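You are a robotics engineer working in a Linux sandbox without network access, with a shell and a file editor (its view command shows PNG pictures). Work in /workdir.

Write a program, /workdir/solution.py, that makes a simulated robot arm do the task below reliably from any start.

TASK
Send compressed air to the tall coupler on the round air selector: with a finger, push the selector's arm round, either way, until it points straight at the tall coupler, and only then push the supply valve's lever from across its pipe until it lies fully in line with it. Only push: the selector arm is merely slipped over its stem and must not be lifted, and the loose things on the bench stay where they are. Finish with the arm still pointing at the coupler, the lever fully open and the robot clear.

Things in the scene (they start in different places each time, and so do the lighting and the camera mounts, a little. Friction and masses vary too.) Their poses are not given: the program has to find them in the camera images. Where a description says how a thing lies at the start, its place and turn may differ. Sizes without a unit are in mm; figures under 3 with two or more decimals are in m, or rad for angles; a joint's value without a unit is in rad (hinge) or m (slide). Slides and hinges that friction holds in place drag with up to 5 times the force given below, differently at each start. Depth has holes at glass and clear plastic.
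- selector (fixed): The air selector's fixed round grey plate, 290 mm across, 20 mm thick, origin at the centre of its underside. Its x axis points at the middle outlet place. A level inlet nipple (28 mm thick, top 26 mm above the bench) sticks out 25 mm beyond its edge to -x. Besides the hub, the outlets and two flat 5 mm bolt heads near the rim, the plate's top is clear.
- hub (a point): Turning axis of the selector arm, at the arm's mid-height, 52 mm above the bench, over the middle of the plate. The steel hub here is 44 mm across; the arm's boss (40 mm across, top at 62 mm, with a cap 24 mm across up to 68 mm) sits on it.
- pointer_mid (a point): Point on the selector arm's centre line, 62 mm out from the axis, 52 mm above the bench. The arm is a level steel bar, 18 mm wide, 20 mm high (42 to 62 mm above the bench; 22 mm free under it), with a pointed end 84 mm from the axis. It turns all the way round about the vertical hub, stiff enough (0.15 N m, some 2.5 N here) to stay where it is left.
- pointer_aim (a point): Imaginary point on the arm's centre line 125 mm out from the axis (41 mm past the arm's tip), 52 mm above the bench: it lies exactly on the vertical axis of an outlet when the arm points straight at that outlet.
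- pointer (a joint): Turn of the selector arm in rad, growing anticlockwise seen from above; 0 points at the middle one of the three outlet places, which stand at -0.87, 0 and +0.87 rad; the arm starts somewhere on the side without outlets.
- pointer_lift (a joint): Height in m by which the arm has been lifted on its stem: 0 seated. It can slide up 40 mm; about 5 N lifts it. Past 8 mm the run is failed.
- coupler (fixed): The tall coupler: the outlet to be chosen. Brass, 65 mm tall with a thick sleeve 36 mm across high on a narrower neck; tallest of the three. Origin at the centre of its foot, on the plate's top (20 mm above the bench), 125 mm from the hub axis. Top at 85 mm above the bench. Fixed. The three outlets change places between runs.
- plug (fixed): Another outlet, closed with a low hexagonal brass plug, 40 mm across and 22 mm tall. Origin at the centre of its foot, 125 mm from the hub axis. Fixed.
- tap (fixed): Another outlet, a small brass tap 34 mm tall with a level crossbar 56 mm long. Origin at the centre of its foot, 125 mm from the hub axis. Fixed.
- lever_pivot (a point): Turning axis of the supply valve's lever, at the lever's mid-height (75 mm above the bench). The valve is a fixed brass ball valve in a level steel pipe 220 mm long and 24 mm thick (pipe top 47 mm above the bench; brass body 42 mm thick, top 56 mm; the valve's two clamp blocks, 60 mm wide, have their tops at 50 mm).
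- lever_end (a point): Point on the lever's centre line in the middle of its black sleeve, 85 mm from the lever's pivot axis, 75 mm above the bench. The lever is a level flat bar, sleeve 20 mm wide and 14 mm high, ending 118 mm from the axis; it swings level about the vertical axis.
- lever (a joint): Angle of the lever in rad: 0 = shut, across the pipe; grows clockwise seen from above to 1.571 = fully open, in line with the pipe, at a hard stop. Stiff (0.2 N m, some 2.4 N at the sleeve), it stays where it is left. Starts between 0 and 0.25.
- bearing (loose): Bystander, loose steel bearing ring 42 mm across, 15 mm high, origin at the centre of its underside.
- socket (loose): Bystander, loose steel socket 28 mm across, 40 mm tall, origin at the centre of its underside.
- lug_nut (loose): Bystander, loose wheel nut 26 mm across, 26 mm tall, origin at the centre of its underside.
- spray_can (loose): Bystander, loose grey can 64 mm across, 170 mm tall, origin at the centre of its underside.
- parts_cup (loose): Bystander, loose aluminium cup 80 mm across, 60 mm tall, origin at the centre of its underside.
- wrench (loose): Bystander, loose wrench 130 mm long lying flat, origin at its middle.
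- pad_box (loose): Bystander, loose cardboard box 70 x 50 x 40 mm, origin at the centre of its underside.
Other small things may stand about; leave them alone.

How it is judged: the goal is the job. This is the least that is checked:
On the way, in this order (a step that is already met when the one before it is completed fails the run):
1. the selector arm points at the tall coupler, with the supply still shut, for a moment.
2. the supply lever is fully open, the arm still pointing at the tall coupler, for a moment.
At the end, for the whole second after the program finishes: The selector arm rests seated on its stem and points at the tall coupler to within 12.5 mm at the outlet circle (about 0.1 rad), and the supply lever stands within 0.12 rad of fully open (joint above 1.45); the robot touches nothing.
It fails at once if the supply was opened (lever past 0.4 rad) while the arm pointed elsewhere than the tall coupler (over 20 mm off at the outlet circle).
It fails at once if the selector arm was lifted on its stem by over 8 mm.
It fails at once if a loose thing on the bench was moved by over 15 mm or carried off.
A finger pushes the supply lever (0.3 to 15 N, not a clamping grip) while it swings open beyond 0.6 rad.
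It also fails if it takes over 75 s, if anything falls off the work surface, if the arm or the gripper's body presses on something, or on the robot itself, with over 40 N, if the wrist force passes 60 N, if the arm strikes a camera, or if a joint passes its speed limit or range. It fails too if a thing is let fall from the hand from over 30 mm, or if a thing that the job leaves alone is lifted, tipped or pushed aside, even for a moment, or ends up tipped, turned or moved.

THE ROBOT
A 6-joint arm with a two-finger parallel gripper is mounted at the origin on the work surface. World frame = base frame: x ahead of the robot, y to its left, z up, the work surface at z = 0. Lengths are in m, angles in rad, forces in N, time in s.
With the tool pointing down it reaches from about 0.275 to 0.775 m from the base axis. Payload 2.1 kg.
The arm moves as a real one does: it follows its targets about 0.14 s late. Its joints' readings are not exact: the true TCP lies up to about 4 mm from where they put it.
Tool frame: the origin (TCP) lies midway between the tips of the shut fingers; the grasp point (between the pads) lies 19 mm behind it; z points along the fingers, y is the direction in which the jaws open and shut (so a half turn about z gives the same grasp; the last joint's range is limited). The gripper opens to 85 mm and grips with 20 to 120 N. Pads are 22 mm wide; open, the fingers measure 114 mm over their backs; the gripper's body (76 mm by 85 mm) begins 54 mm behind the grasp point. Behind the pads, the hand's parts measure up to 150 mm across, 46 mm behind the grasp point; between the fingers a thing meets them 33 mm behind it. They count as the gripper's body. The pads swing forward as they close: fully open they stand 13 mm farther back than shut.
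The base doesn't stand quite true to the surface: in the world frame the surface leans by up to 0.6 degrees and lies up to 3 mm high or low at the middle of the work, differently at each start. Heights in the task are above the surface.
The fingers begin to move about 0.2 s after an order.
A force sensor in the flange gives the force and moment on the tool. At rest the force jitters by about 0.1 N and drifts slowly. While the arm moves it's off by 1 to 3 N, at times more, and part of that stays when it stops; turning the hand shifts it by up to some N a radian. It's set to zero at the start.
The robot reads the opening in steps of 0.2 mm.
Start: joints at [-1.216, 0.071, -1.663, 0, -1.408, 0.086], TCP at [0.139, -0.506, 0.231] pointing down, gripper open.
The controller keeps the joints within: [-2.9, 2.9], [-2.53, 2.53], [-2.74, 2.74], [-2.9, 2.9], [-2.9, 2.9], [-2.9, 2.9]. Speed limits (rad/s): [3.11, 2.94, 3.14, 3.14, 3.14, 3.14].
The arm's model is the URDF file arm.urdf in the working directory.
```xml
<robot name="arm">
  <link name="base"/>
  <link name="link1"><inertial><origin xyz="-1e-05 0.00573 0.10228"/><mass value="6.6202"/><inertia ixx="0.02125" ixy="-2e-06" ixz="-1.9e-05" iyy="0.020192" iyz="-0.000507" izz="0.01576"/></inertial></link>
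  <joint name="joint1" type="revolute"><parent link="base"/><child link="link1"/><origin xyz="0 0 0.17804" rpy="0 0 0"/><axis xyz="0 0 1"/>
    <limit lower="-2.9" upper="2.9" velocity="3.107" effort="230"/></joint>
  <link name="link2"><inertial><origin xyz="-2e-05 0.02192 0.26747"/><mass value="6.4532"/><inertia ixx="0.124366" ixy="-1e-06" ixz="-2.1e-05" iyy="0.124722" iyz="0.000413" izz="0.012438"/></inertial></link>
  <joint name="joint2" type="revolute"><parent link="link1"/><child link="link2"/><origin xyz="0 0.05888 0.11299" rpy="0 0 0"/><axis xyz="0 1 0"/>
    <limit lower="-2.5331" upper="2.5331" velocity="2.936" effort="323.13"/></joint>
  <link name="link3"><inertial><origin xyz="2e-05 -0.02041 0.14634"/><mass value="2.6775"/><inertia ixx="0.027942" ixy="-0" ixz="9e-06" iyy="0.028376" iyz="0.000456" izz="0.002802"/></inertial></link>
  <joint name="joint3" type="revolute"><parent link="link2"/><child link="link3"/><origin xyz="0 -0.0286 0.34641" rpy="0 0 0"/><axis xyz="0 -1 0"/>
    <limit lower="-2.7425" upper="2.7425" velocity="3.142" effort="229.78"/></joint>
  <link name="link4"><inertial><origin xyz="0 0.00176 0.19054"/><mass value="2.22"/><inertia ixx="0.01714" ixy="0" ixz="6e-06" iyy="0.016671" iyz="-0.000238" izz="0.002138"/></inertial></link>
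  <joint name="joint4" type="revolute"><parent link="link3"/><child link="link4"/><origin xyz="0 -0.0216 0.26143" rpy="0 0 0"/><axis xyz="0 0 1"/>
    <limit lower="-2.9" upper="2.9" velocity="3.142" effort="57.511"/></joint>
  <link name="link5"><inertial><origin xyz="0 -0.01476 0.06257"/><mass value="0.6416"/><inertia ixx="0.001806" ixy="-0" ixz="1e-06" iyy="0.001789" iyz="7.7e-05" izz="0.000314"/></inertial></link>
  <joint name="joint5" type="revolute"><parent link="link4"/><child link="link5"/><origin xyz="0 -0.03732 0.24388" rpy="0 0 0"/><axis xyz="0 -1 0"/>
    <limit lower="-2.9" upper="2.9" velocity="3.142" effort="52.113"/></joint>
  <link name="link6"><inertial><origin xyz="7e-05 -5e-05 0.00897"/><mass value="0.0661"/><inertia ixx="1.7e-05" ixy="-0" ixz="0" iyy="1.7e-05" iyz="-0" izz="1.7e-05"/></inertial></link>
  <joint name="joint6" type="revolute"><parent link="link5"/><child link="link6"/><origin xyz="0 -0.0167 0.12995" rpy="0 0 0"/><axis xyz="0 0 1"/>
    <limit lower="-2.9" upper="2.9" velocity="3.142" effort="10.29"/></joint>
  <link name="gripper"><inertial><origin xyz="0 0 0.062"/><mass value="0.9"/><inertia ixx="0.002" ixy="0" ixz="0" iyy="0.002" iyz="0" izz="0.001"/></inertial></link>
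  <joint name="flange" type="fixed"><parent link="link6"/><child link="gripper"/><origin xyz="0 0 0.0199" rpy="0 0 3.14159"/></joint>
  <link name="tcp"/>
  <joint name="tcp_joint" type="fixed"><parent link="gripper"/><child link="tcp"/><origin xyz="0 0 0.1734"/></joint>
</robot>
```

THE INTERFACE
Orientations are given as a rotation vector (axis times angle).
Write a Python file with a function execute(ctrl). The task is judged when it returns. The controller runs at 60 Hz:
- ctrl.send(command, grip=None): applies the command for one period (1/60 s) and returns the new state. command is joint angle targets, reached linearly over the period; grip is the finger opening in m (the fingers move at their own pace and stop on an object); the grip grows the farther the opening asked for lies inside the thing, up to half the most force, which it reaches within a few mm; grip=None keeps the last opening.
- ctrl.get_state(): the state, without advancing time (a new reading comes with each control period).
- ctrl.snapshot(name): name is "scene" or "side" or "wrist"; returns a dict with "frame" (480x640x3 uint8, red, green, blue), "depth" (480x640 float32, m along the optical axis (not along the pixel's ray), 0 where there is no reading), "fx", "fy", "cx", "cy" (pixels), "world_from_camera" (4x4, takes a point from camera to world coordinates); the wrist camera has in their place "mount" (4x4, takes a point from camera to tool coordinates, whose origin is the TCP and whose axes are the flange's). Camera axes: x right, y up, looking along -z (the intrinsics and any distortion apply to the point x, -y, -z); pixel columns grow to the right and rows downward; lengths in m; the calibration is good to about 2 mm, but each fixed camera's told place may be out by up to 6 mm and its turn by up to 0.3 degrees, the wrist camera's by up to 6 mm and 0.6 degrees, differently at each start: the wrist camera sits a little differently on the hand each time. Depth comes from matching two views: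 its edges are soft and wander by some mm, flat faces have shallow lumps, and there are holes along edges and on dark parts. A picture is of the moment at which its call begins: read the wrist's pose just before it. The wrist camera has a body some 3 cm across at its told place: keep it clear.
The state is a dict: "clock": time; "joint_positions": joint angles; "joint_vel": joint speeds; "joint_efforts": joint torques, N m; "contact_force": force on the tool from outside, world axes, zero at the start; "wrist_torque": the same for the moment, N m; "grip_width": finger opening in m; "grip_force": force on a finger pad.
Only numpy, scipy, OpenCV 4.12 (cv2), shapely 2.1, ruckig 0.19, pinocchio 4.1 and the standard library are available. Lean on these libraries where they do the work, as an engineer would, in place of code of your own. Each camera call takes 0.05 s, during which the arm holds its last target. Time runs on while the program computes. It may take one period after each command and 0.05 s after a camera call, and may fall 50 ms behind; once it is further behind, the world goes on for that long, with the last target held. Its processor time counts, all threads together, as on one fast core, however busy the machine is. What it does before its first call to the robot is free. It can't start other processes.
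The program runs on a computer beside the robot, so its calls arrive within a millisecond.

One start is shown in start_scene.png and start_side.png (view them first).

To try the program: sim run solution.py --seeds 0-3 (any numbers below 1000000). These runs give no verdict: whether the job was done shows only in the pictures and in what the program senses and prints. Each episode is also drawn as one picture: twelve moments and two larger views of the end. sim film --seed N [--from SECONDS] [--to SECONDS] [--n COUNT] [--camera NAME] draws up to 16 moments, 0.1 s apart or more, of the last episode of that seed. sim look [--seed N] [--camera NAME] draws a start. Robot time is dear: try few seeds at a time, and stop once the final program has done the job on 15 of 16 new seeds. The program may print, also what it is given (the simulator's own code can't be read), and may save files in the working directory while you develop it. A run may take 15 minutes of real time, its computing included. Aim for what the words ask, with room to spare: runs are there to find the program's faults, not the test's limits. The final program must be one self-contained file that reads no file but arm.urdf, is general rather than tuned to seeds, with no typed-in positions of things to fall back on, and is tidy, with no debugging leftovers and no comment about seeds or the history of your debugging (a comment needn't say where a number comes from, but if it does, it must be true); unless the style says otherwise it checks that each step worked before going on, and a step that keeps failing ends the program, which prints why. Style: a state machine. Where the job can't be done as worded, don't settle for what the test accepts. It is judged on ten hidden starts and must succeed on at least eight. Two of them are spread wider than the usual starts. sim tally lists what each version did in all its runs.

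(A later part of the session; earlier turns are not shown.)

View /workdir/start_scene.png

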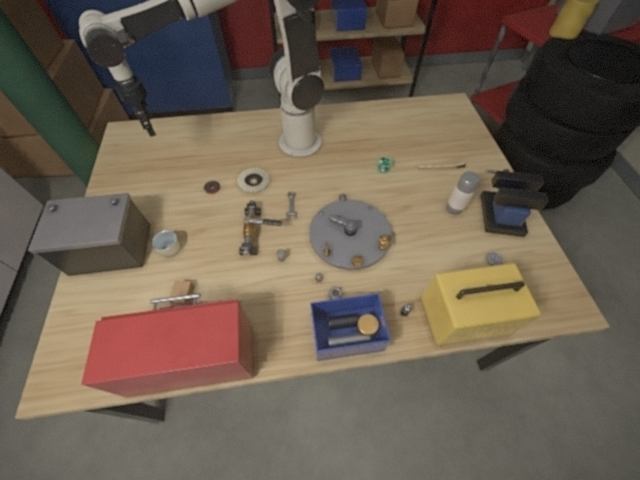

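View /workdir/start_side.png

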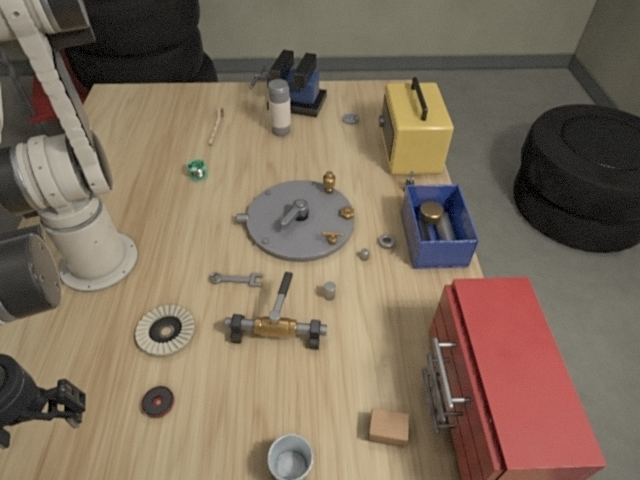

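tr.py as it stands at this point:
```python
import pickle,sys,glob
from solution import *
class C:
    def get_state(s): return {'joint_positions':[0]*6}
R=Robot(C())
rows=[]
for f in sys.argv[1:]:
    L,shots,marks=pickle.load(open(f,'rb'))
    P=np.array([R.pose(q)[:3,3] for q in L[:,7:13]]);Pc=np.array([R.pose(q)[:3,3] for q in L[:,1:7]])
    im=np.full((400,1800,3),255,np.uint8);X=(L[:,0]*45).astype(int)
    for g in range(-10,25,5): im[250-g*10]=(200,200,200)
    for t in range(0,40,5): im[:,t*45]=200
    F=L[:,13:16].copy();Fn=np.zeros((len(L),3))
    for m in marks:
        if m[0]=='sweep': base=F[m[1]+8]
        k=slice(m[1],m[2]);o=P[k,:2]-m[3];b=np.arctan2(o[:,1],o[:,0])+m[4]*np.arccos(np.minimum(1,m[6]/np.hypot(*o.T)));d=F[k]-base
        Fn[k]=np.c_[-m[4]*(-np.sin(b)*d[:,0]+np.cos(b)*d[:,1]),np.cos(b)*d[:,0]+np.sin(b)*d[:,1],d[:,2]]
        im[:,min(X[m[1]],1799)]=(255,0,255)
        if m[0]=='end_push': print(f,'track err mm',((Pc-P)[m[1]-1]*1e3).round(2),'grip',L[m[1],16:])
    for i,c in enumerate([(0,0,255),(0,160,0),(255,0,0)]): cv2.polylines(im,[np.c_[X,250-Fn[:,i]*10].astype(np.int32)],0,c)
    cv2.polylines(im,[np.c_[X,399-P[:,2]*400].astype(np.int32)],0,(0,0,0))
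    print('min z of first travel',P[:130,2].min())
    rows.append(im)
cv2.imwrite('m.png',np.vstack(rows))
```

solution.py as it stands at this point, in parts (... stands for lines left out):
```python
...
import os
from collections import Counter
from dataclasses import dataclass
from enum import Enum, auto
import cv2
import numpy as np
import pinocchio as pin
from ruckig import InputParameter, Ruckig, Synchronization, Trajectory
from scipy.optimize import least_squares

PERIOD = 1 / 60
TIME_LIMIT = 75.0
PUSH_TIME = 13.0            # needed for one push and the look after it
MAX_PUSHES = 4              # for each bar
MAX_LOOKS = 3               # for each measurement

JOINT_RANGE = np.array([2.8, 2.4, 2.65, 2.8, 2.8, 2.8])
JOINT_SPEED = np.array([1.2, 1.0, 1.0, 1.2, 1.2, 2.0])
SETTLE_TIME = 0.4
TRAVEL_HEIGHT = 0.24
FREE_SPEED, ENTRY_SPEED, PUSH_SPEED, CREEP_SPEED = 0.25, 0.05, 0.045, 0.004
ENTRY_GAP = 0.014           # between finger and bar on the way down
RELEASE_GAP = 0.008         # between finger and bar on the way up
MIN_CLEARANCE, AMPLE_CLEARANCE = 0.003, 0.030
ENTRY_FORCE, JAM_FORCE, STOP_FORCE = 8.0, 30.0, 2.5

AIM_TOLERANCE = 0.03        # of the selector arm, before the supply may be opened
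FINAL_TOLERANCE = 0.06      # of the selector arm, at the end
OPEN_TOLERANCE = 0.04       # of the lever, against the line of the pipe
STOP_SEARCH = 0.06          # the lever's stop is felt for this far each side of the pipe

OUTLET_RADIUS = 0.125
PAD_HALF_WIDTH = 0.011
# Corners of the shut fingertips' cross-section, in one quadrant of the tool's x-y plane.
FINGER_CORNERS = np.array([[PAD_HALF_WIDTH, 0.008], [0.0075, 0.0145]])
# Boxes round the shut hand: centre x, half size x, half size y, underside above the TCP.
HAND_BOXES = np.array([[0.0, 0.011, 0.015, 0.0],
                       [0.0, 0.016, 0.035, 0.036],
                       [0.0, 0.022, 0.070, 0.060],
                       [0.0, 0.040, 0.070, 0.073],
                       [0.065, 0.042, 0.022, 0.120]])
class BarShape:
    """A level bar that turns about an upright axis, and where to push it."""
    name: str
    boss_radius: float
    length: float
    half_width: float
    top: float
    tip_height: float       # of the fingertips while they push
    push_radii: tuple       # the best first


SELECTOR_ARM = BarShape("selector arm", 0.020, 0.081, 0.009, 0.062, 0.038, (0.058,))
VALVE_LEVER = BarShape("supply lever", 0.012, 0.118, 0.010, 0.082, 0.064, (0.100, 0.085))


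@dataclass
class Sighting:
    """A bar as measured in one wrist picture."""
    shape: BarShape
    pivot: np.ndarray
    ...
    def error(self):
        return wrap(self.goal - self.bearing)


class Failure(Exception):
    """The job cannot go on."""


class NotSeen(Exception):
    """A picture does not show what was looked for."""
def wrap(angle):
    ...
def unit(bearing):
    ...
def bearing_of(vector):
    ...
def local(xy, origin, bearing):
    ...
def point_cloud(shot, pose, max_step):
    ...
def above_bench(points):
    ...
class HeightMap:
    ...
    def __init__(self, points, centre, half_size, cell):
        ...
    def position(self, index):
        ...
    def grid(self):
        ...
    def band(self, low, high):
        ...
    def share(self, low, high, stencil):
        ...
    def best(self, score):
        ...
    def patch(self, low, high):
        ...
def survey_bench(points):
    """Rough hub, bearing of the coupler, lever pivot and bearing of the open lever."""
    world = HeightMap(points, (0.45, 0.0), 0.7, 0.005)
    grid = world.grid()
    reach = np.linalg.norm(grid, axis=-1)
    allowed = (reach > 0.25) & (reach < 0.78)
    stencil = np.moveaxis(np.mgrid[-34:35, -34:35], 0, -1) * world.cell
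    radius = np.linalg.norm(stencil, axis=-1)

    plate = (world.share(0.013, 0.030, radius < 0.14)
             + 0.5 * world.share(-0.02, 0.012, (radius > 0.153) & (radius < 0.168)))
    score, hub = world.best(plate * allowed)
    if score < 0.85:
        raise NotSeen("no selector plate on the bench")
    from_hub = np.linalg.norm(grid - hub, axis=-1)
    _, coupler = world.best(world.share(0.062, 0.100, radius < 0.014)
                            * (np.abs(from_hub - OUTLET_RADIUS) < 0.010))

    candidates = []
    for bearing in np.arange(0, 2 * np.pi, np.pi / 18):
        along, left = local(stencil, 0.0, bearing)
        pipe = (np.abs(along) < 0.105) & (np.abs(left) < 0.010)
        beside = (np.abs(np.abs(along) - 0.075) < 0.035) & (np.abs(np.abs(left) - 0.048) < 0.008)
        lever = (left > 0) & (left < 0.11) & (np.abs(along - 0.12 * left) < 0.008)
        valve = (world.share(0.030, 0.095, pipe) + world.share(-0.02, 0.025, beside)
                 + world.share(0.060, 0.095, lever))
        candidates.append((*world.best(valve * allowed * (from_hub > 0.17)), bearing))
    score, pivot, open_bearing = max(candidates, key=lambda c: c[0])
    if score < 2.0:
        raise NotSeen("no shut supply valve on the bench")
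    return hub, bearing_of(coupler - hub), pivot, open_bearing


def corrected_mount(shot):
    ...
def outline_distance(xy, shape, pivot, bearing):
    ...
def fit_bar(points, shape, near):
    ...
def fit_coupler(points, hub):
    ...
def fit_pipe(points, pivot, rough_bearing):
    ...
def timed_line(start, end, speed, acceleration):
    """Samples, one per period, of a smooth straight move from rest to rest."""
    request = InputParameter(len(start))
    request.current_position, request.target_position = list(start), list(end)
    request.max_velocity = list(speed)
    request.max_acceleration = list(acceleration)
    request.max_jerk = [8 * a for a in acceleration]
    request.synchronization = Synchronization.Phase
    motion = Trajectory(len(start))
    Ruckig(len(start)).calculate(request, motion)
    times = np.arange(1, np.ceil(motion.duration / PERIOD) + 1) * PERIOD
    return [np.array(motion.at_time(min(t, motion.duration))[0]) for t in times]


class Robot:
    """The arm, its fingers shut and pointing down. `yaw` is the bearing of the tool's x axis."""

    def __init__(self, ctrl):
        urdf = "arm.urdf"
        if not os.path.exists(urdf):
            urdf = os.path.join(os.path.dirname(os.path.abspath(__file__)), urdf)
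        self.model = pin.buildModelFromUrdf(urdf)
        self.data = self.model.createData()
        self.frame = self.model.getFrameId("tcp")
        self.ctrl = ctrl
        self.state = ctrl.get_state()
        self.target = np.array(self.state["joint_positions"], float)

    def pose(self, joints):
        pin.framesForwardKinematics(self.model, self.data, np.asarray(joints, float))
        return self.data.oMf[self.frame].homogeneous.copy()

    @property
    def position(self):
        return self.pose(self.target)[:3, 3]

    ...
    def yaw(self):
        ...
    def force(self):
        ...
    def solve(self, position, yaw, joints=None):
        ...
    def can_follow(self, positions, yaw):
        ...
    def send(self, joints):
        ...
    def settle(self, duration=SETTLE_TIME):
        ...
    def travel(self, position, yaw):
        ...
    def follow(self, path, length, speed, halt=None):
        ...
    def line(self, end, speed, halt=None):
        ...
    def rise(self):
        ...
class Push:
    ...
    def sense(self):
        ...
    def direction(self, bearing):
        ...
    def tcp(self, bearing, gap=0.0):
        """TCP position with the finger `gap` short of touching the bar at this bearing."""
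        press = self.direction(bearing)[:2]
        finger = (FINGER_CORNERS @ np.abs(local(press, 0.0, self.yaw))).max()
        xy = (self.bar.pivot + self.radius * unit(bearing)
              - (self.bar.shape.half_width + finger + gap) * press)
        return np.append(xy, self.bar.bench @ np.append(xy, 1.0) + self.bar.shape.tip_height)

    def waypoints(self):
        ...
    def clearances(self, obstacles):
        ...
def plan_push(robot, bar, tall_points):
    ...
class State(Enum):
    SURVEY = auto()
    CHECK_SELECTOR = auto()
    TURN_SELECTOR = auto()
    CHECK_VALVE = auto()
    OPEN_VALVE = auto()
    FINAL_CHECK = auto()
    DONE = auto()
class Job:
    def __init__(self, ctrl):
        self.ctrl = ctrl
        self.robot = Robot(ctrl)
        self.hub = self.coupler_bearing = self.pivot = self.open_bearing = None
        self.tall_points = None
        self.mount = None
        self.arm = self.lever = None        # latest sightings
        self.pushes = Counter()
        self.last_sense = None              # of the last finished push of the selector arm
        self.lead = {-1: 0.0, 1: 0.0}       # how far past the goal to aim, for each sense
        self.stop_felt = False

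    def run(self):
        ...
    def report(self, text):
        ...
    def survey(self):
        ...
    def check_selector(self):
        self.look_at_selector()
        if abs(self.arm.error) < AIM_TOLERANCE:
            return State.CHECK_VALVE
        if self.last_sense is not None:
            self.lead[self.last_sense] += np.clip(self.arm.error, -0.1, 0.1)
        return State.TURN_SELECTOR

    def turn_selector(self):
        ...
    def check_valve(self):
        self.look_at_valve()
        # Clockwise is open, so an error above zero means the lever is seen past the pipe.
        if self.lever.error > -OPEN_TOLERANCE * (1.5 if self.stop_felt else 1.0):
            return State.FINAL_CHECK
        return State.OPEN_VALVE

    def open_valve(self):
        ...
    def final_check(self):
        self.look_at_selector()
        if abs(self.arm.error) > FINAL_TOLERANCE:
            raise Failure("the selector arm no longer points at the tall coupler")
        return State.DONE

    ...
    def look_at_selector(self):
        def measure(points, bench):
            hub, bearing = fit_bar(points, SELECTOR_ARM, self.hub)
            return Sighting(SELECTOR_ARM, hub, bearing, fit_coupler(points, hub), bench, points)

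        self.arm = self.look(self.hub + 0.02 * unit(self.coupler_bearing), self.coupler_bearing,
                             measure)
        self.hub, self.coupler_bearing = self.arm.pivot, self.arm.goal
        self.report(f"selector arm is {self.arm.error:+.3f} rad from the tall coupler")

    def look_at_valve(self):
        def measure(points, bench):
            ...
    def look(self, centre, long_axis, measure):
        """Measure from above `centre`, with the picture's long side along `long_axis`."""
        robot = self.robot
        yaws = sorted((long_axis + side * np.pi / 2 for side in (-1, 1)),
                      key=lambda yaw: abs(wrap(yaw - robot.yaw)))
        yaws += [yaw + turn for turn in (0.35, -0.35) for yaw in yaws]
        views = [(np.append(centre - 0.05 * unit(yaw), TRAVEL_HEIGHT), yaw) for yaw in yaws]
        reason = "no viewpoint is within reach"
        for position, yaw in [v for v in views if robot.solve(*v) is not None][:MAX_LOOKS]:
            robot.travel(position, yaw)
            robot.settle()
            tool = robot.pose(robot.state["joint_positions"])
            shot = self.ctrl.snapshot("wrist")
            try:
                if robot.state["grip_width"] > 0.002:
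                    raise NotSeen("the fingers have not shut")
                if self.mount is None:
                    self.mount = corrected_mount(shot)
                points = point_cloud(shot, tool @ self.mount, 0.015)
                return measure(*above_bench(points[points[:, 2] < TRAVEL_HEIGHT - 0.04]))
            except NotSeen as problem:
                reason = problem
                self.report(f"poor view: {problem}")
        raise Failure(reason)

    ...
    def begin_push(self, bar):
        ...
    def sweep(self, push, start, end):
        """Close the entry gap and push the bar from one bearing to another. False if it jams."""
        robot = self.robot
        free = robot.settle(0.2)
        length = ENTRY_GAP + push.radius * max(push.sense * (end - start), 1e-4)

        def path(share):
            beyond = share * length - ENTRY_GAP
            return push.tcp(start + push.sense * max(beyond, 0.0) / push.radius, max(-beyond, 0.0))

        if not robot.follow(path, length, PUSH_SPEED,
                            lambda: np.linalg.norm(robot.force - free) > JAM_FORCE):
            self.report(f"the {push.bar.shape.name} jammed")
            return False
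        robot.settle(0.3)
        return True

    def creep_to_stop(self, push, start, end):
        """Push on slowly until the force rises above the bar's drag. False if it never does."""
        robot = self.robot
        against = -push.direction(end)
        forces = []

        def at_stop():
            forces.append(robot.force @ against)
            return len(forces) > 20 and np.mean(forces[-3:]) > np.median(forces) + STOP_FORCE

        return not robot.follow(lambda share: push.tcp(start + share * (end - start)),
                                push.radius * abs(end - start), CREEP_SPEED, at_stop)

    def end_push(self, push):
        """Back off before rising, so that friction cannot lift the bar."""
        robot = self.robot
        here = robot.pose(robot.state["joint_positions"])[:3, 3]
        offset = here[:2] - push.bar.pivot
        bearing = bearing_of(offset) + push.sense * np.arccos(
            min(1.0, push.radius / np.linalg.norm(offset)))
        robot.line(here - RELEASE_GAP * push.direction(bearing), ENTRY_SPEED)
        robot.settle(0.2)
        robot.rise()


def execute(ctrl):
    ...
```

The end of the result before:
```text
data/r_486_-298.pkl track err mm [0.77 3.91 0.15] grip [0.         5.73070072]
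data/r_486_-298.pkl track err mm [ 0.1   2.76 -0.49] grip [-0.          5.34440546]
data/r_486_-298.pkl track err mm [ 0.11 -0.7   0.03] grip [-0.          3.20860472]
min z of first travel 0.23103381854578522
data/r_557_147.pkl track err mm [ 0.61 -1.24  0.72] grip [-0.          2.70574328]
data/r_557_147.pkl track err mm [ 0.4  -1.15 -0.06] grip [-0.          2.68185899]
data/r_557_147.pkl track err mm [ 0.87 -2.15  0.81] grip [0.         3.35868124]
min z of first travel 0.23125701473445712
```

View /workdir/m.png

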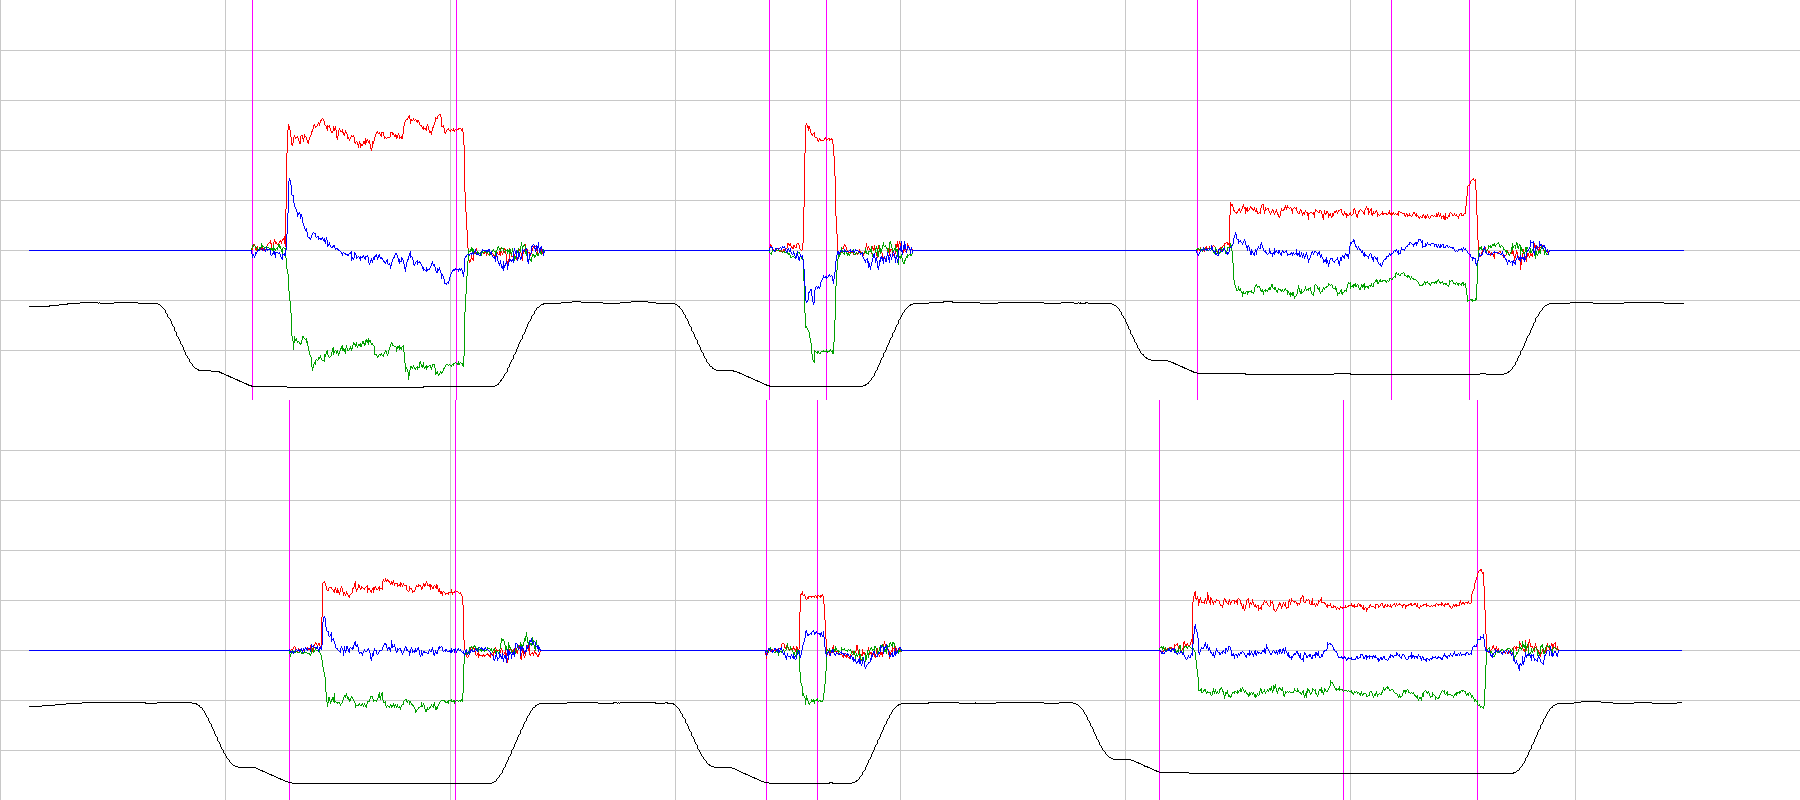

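```bash
cd /workdir; python3 - <<'E'
s=open('solution.py').read()
def rep(a,b):
    global s
    assert s.count(a)==1,a
    s=s.replace(a,b)
rep('''    push_radii: tuple       # the best first
''','''    push_radii: tuple       # of the finger at the end of a push, the best first
    roll: float             # how far the finger moves inwards for each rad of the push
''')
rep('''SELECTOR_ARM = BarShape("selector arm", 0.020, 0.081, 0.009, 0.062, 0.038, (0.058,))
VALVE_LEVER = BarShape("supply lever", 0.012, 0.118, 0.010, 0.082, 0.064, (0.100, 0.085))
''','''# The finger slides along the selector arm, which leaves little friction to lift it,
# but rolls on the lever, which keeps the force on it low.
SELECTOR_ARM = BarShape("selector arm", boss_radius=0.020, length=0.081, half_width=0.009,
                        top=0.062, tip_height=0.038, push_radii=(0.058,), roll=0.0)
VALVE_LEVER = BarShape("supply lever", boss_radius=0.012, length=0.118, half_width=0.010,
                       top=0.082, tip_height=0.064, push_radii=(0.088, 0.072), roll=0.013)
''')
rep('''        xy = (self.bar.pivot + self.radius * unit(bearing)
              - (self.bar.shape.half_width + finger + gap) * press)
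''','''        radius = self.radius + self.bar.shape.roll * self.sense * wrap(self.bar.goal - bearing)
        xy = (self.bar.pivot + radius * unit(bearing)
              - (self.bar.shape.half_width + finger + gap) * press)
''')
rep('''        robot.settle(0.3)
        return True
''','''        robot.settle(0.3)
        # The robot's joints yield a little under the load: make that up.
        shortfall = (robot.position - robot.sensed_pose[:3, 3]) @ push.direction(end)
        if shortfall > 0.0005:
            robot.line(robot.position + shortfall * push.direction(end), PUSH_SPEED / 3)
            robot.settle(0.3)
        return True
''')
rep('''        return not robot.follow(lambda share: push.tcp(start + share * (end - start)),
                                push.radius * abs(end - start), CREEP_SPEED, at_stop)
''','''        lead = robot.position - push.tcp(start)
        return not robot.follow(lambda share: push.tcp(start + share * (end - start)) + lead,
                                push.radius * abs(end - start), CREEP_SPEED, at_stop)
''')
rep('''        here = robot.pose(robot.state["joint_positions"])[:3, 3]
        offset = here[:2] - push.bar.pivot
        bearing = bearing_of(offset) + push.sense * np.arccos(
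            min(1.0, push.radius / np.linalg.norm(offset)))
        robot.line(here - RELEASE_GAP * push.direction(bearing), ENTRY_SPEED)
''','''        here = robot.sensed_pose[:3, 3]
        forwards = push.direction(bearing_of(here[:2] - push.bar.pivot))
        robot.line(here - RELEASE_GAP * forwards, ENTRY_SPEED)
''')
rep('''            tool = robot.pose(robot.state["joint_positions"])
''','''            tool = robot.sensed_pose
''')
rep('''    @property
    def position(self):
''','''    @property
    def sensed_pose(self):
        return self.pose(self.state["joint_positions"])

    @property
    def position(self):
''')
rep("RELEASE_GAP = 0.008 ","RELEASE_GAP = 0.010 ")
rep("STOP_SEARCH = 0.06 ","STOP_SEARCH = 0.08 ")
rep("OPEN_TOLERANCE = 0.04       # of the lever, against the line of the pipe","OPEN_TOLERANCE = 0.02       # of the lever against the pipe; doubled once its stop is felt")
rep("(1.5 if self.stop_felt else 1.0)","(2 if self.stop_felt else 1)")
rep("if score < 2.0:","if score < 1.8:")
open('solution.py','w').write(s)
E
rm data/r_*; cat solution.py devtail.py > dev.py; sim run dev.py --seeds 0-3; python3 tr.py data/r_*
```

View /workdir/m.png

```text
seed 0: ran (32.93 s, 0.47 s of it while the program computed)
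  peaks (forces smoothed over 0.04 s; joint_speed as a share of its limit): {'wrist_N': 15.6, 'joint_speed': 0.62}
  printed:
    [  2.8 s] selector arm is +2.564 rad from the tall coupler
        sweep 0.058 yaw 0.79 Fxy max 13.6 Fz -6.3..1.4
        end_push 0.058 yaw 0.79 Fxy max 11.7 Fz -0.6..1.7
    [ 15.1 s] selector arm is +0.011 rad from the tall coupler
    [ 16.8 s] supply lever is -1.408 rad from the line of the pipe
        sweep 0.088 yaw 1.57 Fxy max 11.6 Fz -0.3..8.5
        creep_to_stop 0.088 yaw 1.57 Fxy max 3.2 Fz -0.3..1.1
        end_push 0.088 yaw 1.57 Fxy max 15.5 Fz -7.6..0.3
    [ 28.7 s] felt the lever's stop
    [ 29.9 s] supply lever is -0.004 rad from the line of the pipe
    [ 31.6 s] selector arm is +0.022 rad from the tall coupler
    [ 31.6 s] done: air goes to the tall coupler and the robot is clear
    hub [0.492 0.256] piv [ 0.591 -0.102] 0.33
seed 1: ran (46.29 s, 0.74 s of it while the program computed)
  peaks (forces smoothed over 0.04 s; joint_speed as a share of its limit): {'wrist_N': 15.24, 'joint_speed': 0.62}
  printed:
    [  2.5 s] selector arm is +2.332 rad from the tall coupler
        sweep 0.058 yaw -2.36 Fxy max 15.9 Fz -3.2..2.6
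        end_push 0.058 yaw -2.36 Fxy max 13.8 Fz -0.1..4.1
    [ 13.8 s] selector arm is +0.044 rad from the tall coupler
        sweep 0.058 yaw -2.36 Fxy max 12.6 Fz -1.0..5.2
        end_push 0.058 yaw -2.36 Fxy max 13.5 Fz -4.5..1.6
    [ 21.9 s] selector arm is -0.031 rad from the tall coupler
        sweep 0.058 yaw -0.52 Fxy max 2.1 Fz -0.5..0.3
        end_push 0.058 yaw -0.52 Fxy max 2.9 Fz -1.4..1.2
    [ 29.9 s] selector arm is -0.028 rad from the tall coupler
    [ 31.4 s] supply lever is -1.331 rad from the line of the pipe
        sweep 0.088 yaw -1.57 Fxy max 7.5 Fz -0.5..3.5
        creep_to_stop 0.088 yaw -1.57 Fxy max 3.4 Fz -0.8..0.5
        end_push 0.088 yaw -1.57 Fxy max 10.6 Fz -2.2..1.4
    [ 42.4 s] felt the lever's stop
    [ 43.4 s] supply lever is -0.004 rad from the line of the pipe
    [ 44.9 s] selector arm is -0.023 rad from the tall coupler
    [ 44.9 s] done: air goes to the tall coupler and the robot is clear
    hub [ 0.571 -0.149] piv [0.479 0.13 ] -0.11
seed 2: ran (32.1 s, 0.6 s of it while the program computed)
  peaks (forces smoothed over 0.04 s; joint_speed as a share of its limit): {'wrist_N': 14.89, 'joint_speed': 0.62}
  printed:
    [  2.8 s] selector arm is +1.819 rad from the tall coupler
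        sweep 0.058 yaw 0.79 Fxy max 15.1 Fz -2.2..2.1
        end_push 0.058 yaw 0.79 Fxy max 14.6 Fz -0.2..3.0
    [ 14.4 s] selector arm is +0.027 rad from the tall coupler
    [ 16.1 s] supply lever is -1.375 rad from the line of the pipe
        sweep 0.088 yaw 1.57 Fxy max 8.9 Fz -2.6..3.5
        creep_to_stop 0.088 yaw 1.57 Fxy max 3.2 Fz -1.6..0.4
        end_push 0.088 yaw 1.57 Fxy max 12.6 Fz -0.5..2.8
    [ 27.8 s] felt the lever's stop
    [ 29.0 s] supply lever is -0.009 rad from the line of the pipe
    [ 30.7 s] selector arm is +0.021 rad from the tall coupler
    [ 30.7 s] done: air goes to the tall coupler and the robot is clear
    hub [0.543 0.217] piv [ 0.46  -0.291] -0.46
seed 3: ran (33.59 s, 0.69 s of it while the program computed)
  peaks (forces smoothed over 0.04 s; joint_speed as a share of its limit): {'wrist_N': 11.27, 'joint_speed': 0.62}
  printed:
    [  2.4 s] selector arm is +2.947 rad from the tall coupler
        sweep 0.058 yaw 0.79 Fxy max 9.2 Fz -4.6..0.8
        end_push 0.058 yaw 0.79 Fxy max 8.1 Fz -0.3..3.3
    [ 15.3 s] selector arm is +0.009 rad from the tall coupler
    [ 17.0 s] supply lever is -1.498 rad from the line of the pipe
        sweep 0.088 yaw 1.31 Fxy max 9.6 Fz -0.8..6.0
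        creep_to_stop 0.088 yaw 1.31 Fxy max 3.3 Fz -1.9..0.0
        end_push 0.088 yaw 1.31 Fxy max 12.2 Fz -1.2..2.4
    [ 29.0 s] felt the lever's stop
    [ 30.4 s] supply lever is -0.007 rad from the line of the pipe
    [ 32.2 s] selector arm is +0.015 rad from the tall coupler
    [ 32.2 s] done: air goes to the tall coupler and the robot is clear
    hub [ 0.538 -0.223] piv [0.56  0.273] -0.17
seed 0 drawn, picture: /workdir/pics/film_11_0.png
seed 1 drawn, picture: /workdir/pics/film_11_1.png
seed 2 drawn, picture: /workdir/pics/film_11_2.png
seed 3 drawn, picture: /workdir/pics/film_11_3.png
4 run
data/r_491_255.pkl track err mm [2.57 1.89 1.03] grip [-0.          4.24532025]
data/r_491_255.pkl track err mm [ 0.14 -4.34  0.04] grip [0.         6.90562472]
min z of first travel 0.231039172443215
data/r_537_-222.pkl track err mm [2.44 1.08 0.53] grip [-0.          2.75753564]
data/r_537_-222.pkl track err mm [-0.92 -2.68  0.13] grip [-0.          5.26458576]
min z of first travel 0.23102514329623683
data/r_542_216.pkl track err mm [1.75 3.44 1.61] grip [-0.          5.23496155]
data/r_542_216.pkl track err mm [-1.44 -1.84  0.62] grip [0.         5.23805916]
min z of first travel 0.23127152524458716
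data/r_570_-148.pkl track err mm [3.59 2.39 1.59] grip [-0.          5.45671277]
data/r_570_-148.pkl track err mm [1.69 1.5  0.21] grip [-0.          5.45018899]
data/r_570_-148.pkl track err mm [-0.01  0.   -0.11] grip [-0.         0.7392807]
data/r_570_-148.pkl track err mm [-0.39 -1.84  0.34] grip [-0.          4.21118002]
min z of first travel 0.23125692449763088
```

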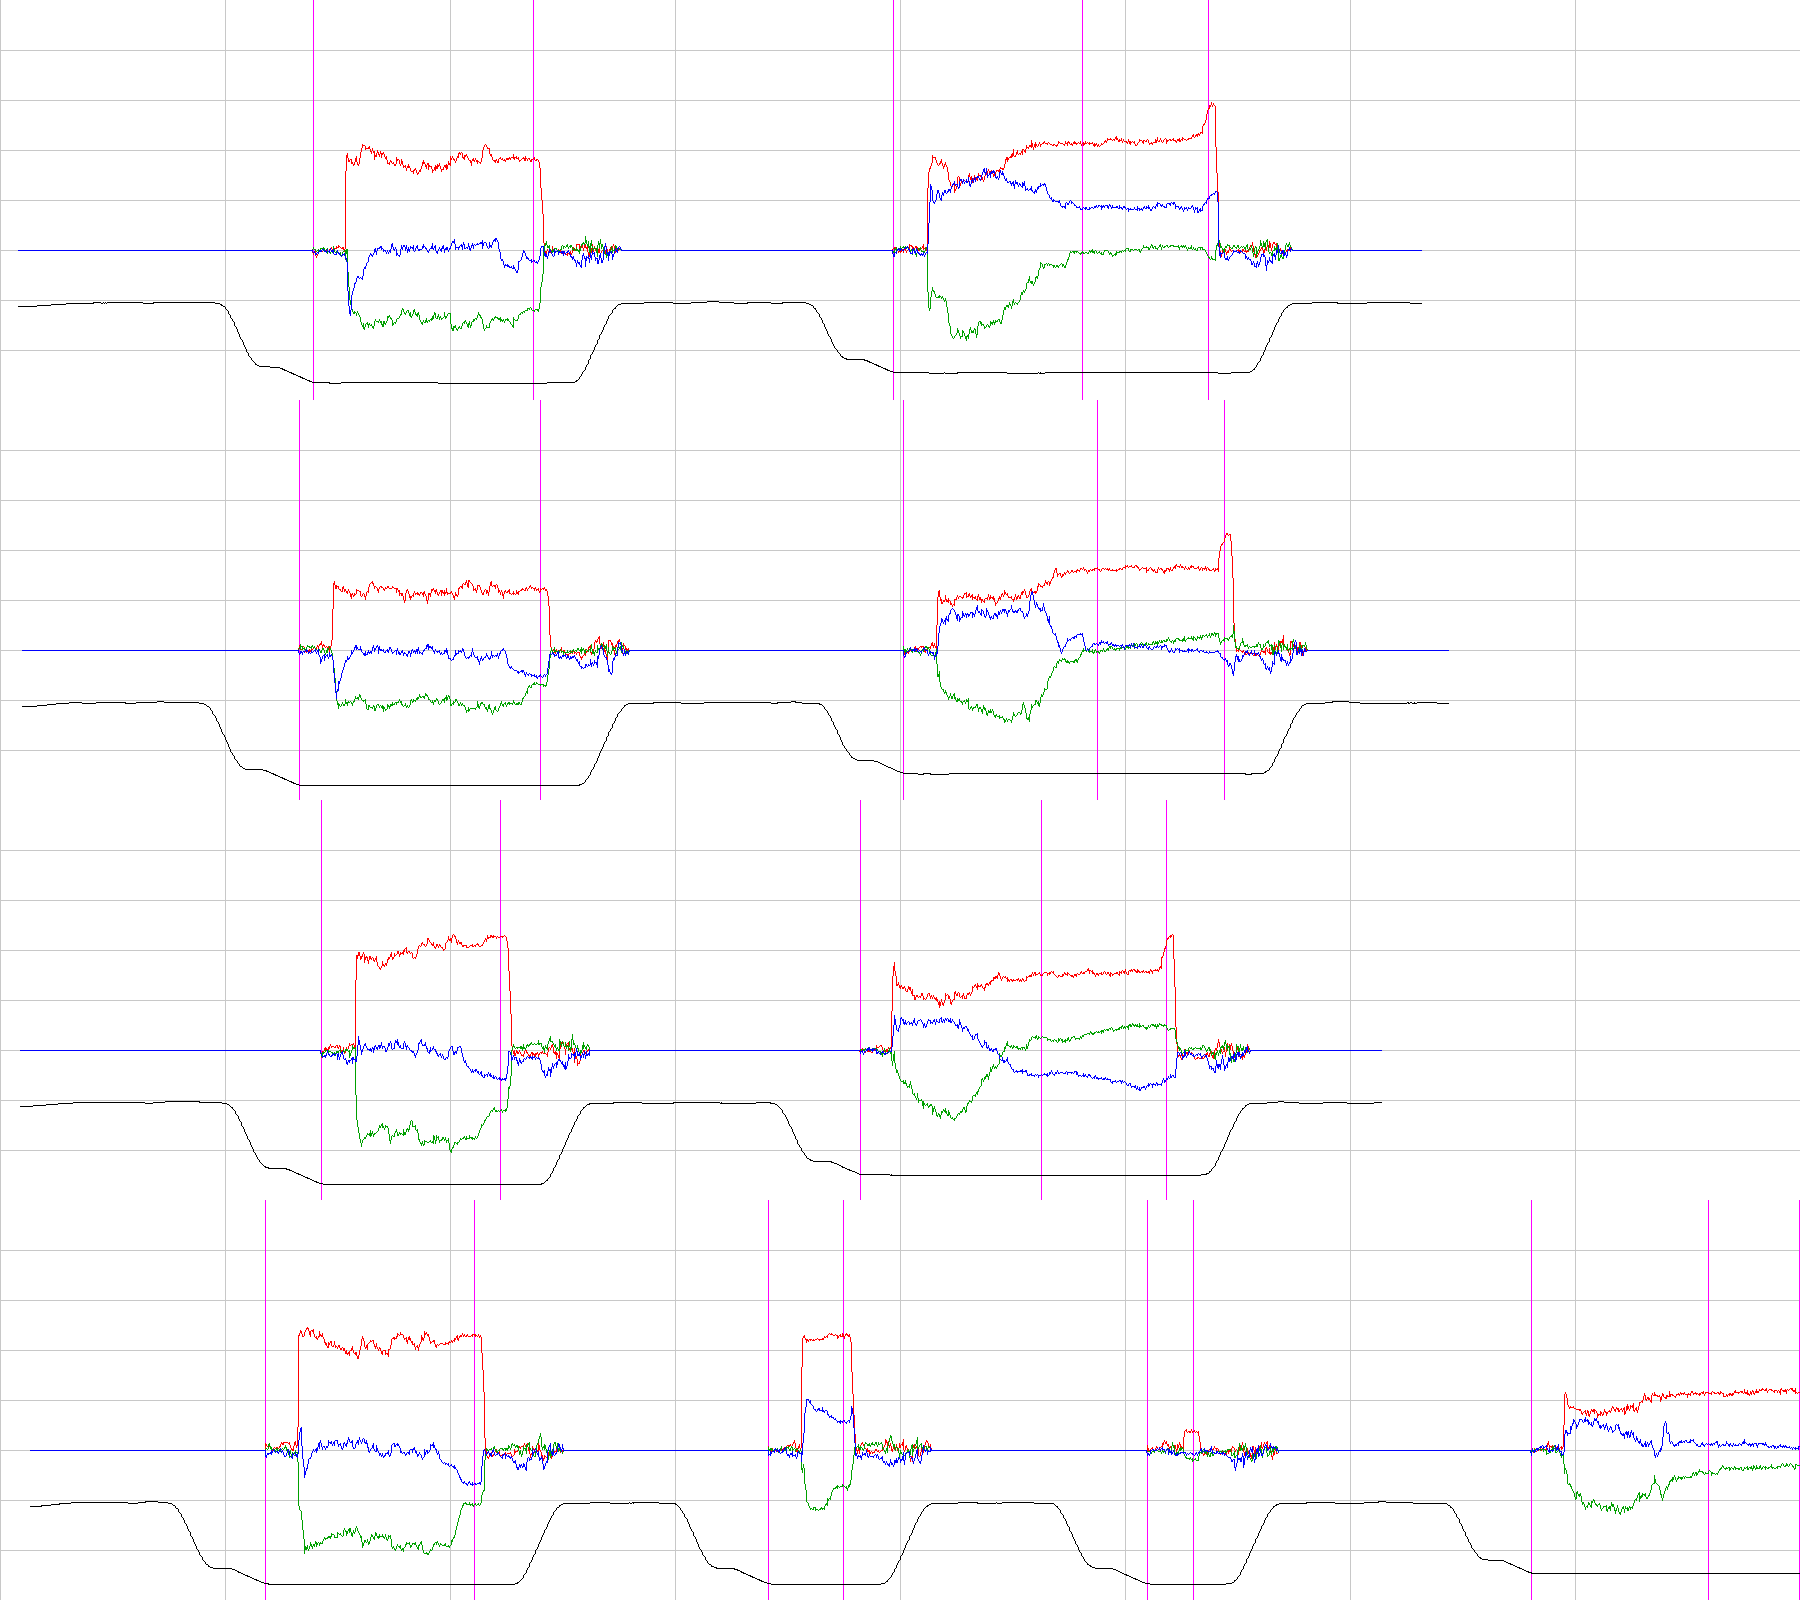

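```bash
cd /workdir; python3 - <<'E'
s=open('solution.py').read()
def rep(a,b):
    global s
    assert s.count(a)==1,a
    s=s.replace(a,b)
rep("PUSH_TIME = 13.0 ","PUSH_TIME = 14.0 ")
rep("MAX_PUSHES = 4 ","MAX_PUSHES = 5 ")
rep("8.0, 30.0, 2.5","8.0, 30.0, 2.0")
rep("""AIM_TOLERANCE = 0.03        #""","""AIM_LEAD = 0.02             # the fingers flex, so the selector arm is aimed this far past
AIM_TOLERANCE = 0.03        #""")
rep("""OPEN_TOLERANCE =""","""LIFT_TOLERANCE = 0.004      # of the selector arm above its seat
OPEN_TOLERANCE =""")
rep("""        self.lead = {-1: 0.0, 1: 0.0}       # how far past the goal to aim, for each sense
""","""        self.lead = {sense: sense * AIM_LEAD for sense in (-1, 1)}
""")
rep("+= np.clip(self.arm.error, -0.1, 0.1)","+= 0.6 * np.clip(self.arm.error, -0.1, 0.1)")
rep('''        return wrap(self.goal - self.bearing)
''','''        return wrap(self.goal - self.bearing)

    @property
    def lift(self):
        """How far the bar's top is seen above its proper height."""
        along, left = local(self.points[:, :2], self.pivot, self.bearing)
        top = (along > 0.025) & (along < 0.065) & (np.abs(left) < 0.005)
        return np.median(self.points[top, 2]) - self.shape.top
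''')
rep('''        return State.DONE
''','''        if self.arm.lift > LIFT_TOLERANCE:
            raise Failure("the selector arm is not seated on its stem")
        return State.DONE
''')
rep('''        self.report(f"selector arm is {self.arm.error:+.3f} rad from the tall coupler")''','''        self.report(f"selector arm is {self.arm.error:+.3f} rad from the tall coupler, "
                    f"{1000 * self.arm.lift:+.1f} mm from its seat")''')
open('solution.py','w').write(s)
E
cat > off2.py <<'E'
import pickle,glob
import solution as S
from solution import *
class C:
    def get_state(s): return {'joint_positions':[-1.216, 0.071, -1.663, 0, -1.408, 0.086]}
R=Robot(C());ob_=HeightMap.best
for f in sorted(glob.glob('data/r_*')):
    L,shots,marks=pickle.load(open(f,'rb'));sc=[]
    def best(s,x):
        r=ob_(s,x);sc.append(r);return r
    HeightMap.best=best
    cl=[point_cloud(s[2],s[2]['world_from_camera'],.06) for s in shots[:2]]
    P=np.vstack([above_bench(c[np.abs(c[:,2]-.12)<.18])[0] for c in cl]);hub,cb,piv,ob=survey_bench(P)
    v=sorted([(x[0],i) for i,x in enumerate(sc[2:])],reverse=True)
    print(f,'plate %.2f coupler %.2f valve %.2f next %.2f'%(sc[0][0],sc[1][0],v[0][0],[a for a,i in v if 3<abs(i-v[0][1])<33][0]))
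    m=corrected_mount(shots[2][2]);print('  mount',((m-shots[2][2]['mount'])[:3,3]*1e3).round(1))
    for n,q,s in shots[2:]:
        p=point_cloud(s,R.pose(q)@m,.015);p,b=above_bench(p[p[:,2]<.2]);t=R.pose(q)[:2,3]
        if np.hypot(*(t-hub))<np.hypot(*(t-piv)): sh=SELECTOR_ARM;c,a=fit_bar(p,sh,hub);g=fit_coupler(p,c);c0=hub
        else: sh=VALVE_LEVER;c,a=fit_bar(p,sh,piv);g=ob;c0=piv
        B=Sighting(sh,c,a,g,b,p);top=HeightMap(p,c,.15,.001);T=top.position(np.argwhere(top.patch(sh.top-.008,sh.top+.01)))
        print('  ',sh.name,(c*1e3).round(1),'coarse off %.1f'%(np.hypot(*(c-c0))*1e3),'a %.3f g %.3f lift %.1f'%(a,g,B.lift*1e3),'cover %.2f'%((outline_distance(T,sh,c,a)<0).sum()*1e-6/(2*sh.half_width*sh.length+np.pi*sh.boss_radius**2/2)))
E
python3 off2.py; sim run solution.py --seeds 100-103
```

```text
data/r_491_255.pkl plate 1.29 coupler 1.00 valve 2.95 next 2.23
  mount [ 2.7 -3.   4.8]
   selector arm [494.3 254.1] coarse off 7.6 a -3.134 g -0.569 lift -0.2 cover 1.04
   selector arm [491.9 255.3] coarse off 4.9 a -0.583 g -0.573 lift -0.2 cover 1.04
   supply lever [ 590.2 -100.7] coarse off 3.9 a 1.734 g 0.349 lift -0.9 cover 0.80
   supply lever [ 590.6 -102.4] coarse off 5.2 a 0.331 g 0.349 lift -1.0 cover 0.81
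   selector arm [492.1 255.7] coarse off 4.9 a -0.598 g -0.575 lift -0.2 cover 1.05
data/r_537_-222.pkl plate 1.31 coupler 1.00 valve 2.85 next 2.04
  mount [-1.  -1.1  5.7]
   selector arm [ 539.  -222.6] coarse off 1.5 a 2.621 g -0.716 lift -0.2 cover 1.03
   selector arm [ 537.5 -222.7] coarse off 0.2 a -0.730 g -0.717 lift -0.2 cover 1.04
   supply lever [559.4 275. ] coarse off 7.7 a 1.325 g 6.109 lift -0.9 cover 0.79
   supply lever [560.1 272.8] coarse off 5.9 a -0.162 g 6.109 lift -1.2 cover 0.79
   selector arm [ 537.6 -222.7] coarse off 0.2 a -0.734 g -0.720 lift -0.3 cover 1.05
data/r_542_216.pkl plate 1.30 coupler 1.00 valve 2.97 next 2.14
  mount [ 4.2 -1.7  2.8]
   selector arm [539.2 216.1] coarse off 6.6 a -1.858 g -0.039 lift -0.3 cover 1.03
   selector arm [541.8 216.8] coarse off 7.1 a -0.078 g -0.046 lift -0.2 cover 1.03
   supply lever [ 459.9 -288.9] coarse off 3.0 a 0.913 g 5.760 lift -0.9 cover 0.78
   supply lever [ 459.2 -291.7] coarse off 5.3 a -0.447 g 5.760 lift -1.0 cover 0.79
   selector arm [542.7 216.9] coarse off 7.7 a -0.070 g -0.048 lift -0.0 cover 1.05
data/r_570_-148.pkl plate 1.31 coupler 1.00 valve 2.82 next 2.06
  mount [1.7 2.9 5. ]
   selector arm [ 569.7 -149. ] coarse off 2.6 a -2.804 g -0.472 lift -0.4 cover 1.04
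   selector arm [ 570.7 -148.2] coarse off 3.3 a -0.522 g -0.477 lift -0.3 cover 1.02
   selector arm [ 570.4 -148.5] coarse off 3.1 a -0.444 g -0.473 lift -0.3 cover 1.03
   selector arm [ 570.6 -148.6] coarse off 3.3 a -0.447 g -0.476 lift -0.4 cover 1.04
   supply lever [478.2 131. ] coarse off 8.5 a 1.221 g 6.109 lift -1.2 cover 0.77
   supply lever [478.4 130.1] coarse off 7.7 a -0.107 g 6.109 lift -1.1 cover 0.81
   selector arm [ 570.8 -148.6] coarse off 3.5 a -0.452 g -0.476 lift -0.3 cover 1.04
seed 100: ran (39.53 s, 0.62 s of it while the program computed)
  peaks (forces smoothed over 0.04 s; joint_speed as a share of its limit): {'wrist_N': 15.99, 'joint_speed': 0.53}
  printed:
    [  2.8 s] selector arm is +2.795 rad from the tall coupler, -0.3 mm from its seat
    [ 14.6 s] selector arm is +0.035 rad from the tall coupler, -0.3 mm from its seat
    [ 23.0 s] selector arm is +0.002 rad from the tall coupler, -0.2 mm from its seat
    [ 24.6 s] supply lever is -1.382 rad from the line of the pipe
    [ 35.4 s] felt the lever's stop
    [ 36.6 s] supply lever is +0.006 rad from the line of the pipe
    [ 38.2 s] selector arm is -0.003 rad from the tall coupler, -0.2 mm from its seat
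    [ 38.2 s] done: air goes to the tall coupler and the robot is clear
seed 101: ran (30.54 s, 0.57 s of it while the program computed)
  peaks (forces smoothed over 0.04 s; joint_speed as a share of its limit): {'wrist_N': 13.01, 'joint_speed': 0.59}
  printed:
    [  2.3 s] selector arm is -1.632 rad from the tall coupler, +0.0 mm from its seat
    [ 12.9 s] selector arm is +0.010 rad from the tall coupler, +0.0 mm from its seat
    [ 14.5 s] supply lever is -1.502 rad from the line of the pipe
    [ 26.4 s] felt the lever's stop
    [ 27.6 s] supply lever is +0.007 rad from the line of the pipe
    [ 29.2 s] selector arm is -0.004 rad from the tall coupler, -0.1 mm from its seat
    [ 29.2 s] done: air goes to the tall coupler and the robot is clear
seed 102: ran (32.48 s, 0.58 s of it while the program computed)
  peaks (forces smoothed over 0.04 s; joint_speed as a share of its limit): {'wrist_N': 6.72, 'joint_speed': 0.62}
  printed:
    [  2.7 s] selector arm is +2.740 rad from the tall coupler, -0.2 mm from its seat
    [ 15.3 s] selector arm is -0.016 rad from the tall coupler, -0.2 mm from its seat
    [ 16.8 s] supply lever is -1.572 rad from the line of the pipe
    [ 28.4 s] felt the lever's stop
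    [ 29.6 s] supply lever is -0.008 rad from the line of the pipe
    [ 31.1 s] selector arm is -0.021 rad from the tall coupler, -0.1 mm from its seat
    [ 31.1 s] done: air goes to the tall coupler and the robot is clear
seed 103: ran (30.91 s, 0.57 s of it while the program computed)
  peaks (forces smoothed over 0.04 s; joint_speed as a share of its limit): {'wrist_N': 9.03, 'joint_speed': 0.61}
  printed:
    [  2.2 s] selector arm is +2.853 rad from the tall coupler, -0.2 mm from its seat
    [ 14.2 s] selector arm is +0.019 rad from the tall coupler, -0.2 mm from its seat
    [ 15.8 s] supply lever is -1.481 rad from the line of the pipe
    [ 26.7 s] felt the lever's stop
    [ 27.9 s] supply lever is -0.006 rad from the line of the pipe
    [ 29.6 s] selector arm is +0.003 rad from the tall coupler, -0.2 mm from its seat
    [ 29.6 s] done: air goes to the tall coupler and the robot is clear
seed 100 drawn, picture: /workdir/pics/film_15_100.png
seed 101 drawn, picture: /workdir/pics/film_15_101.png
seed 102 drawn, picture: /workdir/pics/film_15_102.png
seed 103 drawn, picture: /workdir/pics/film_15_103.png
4 run
```

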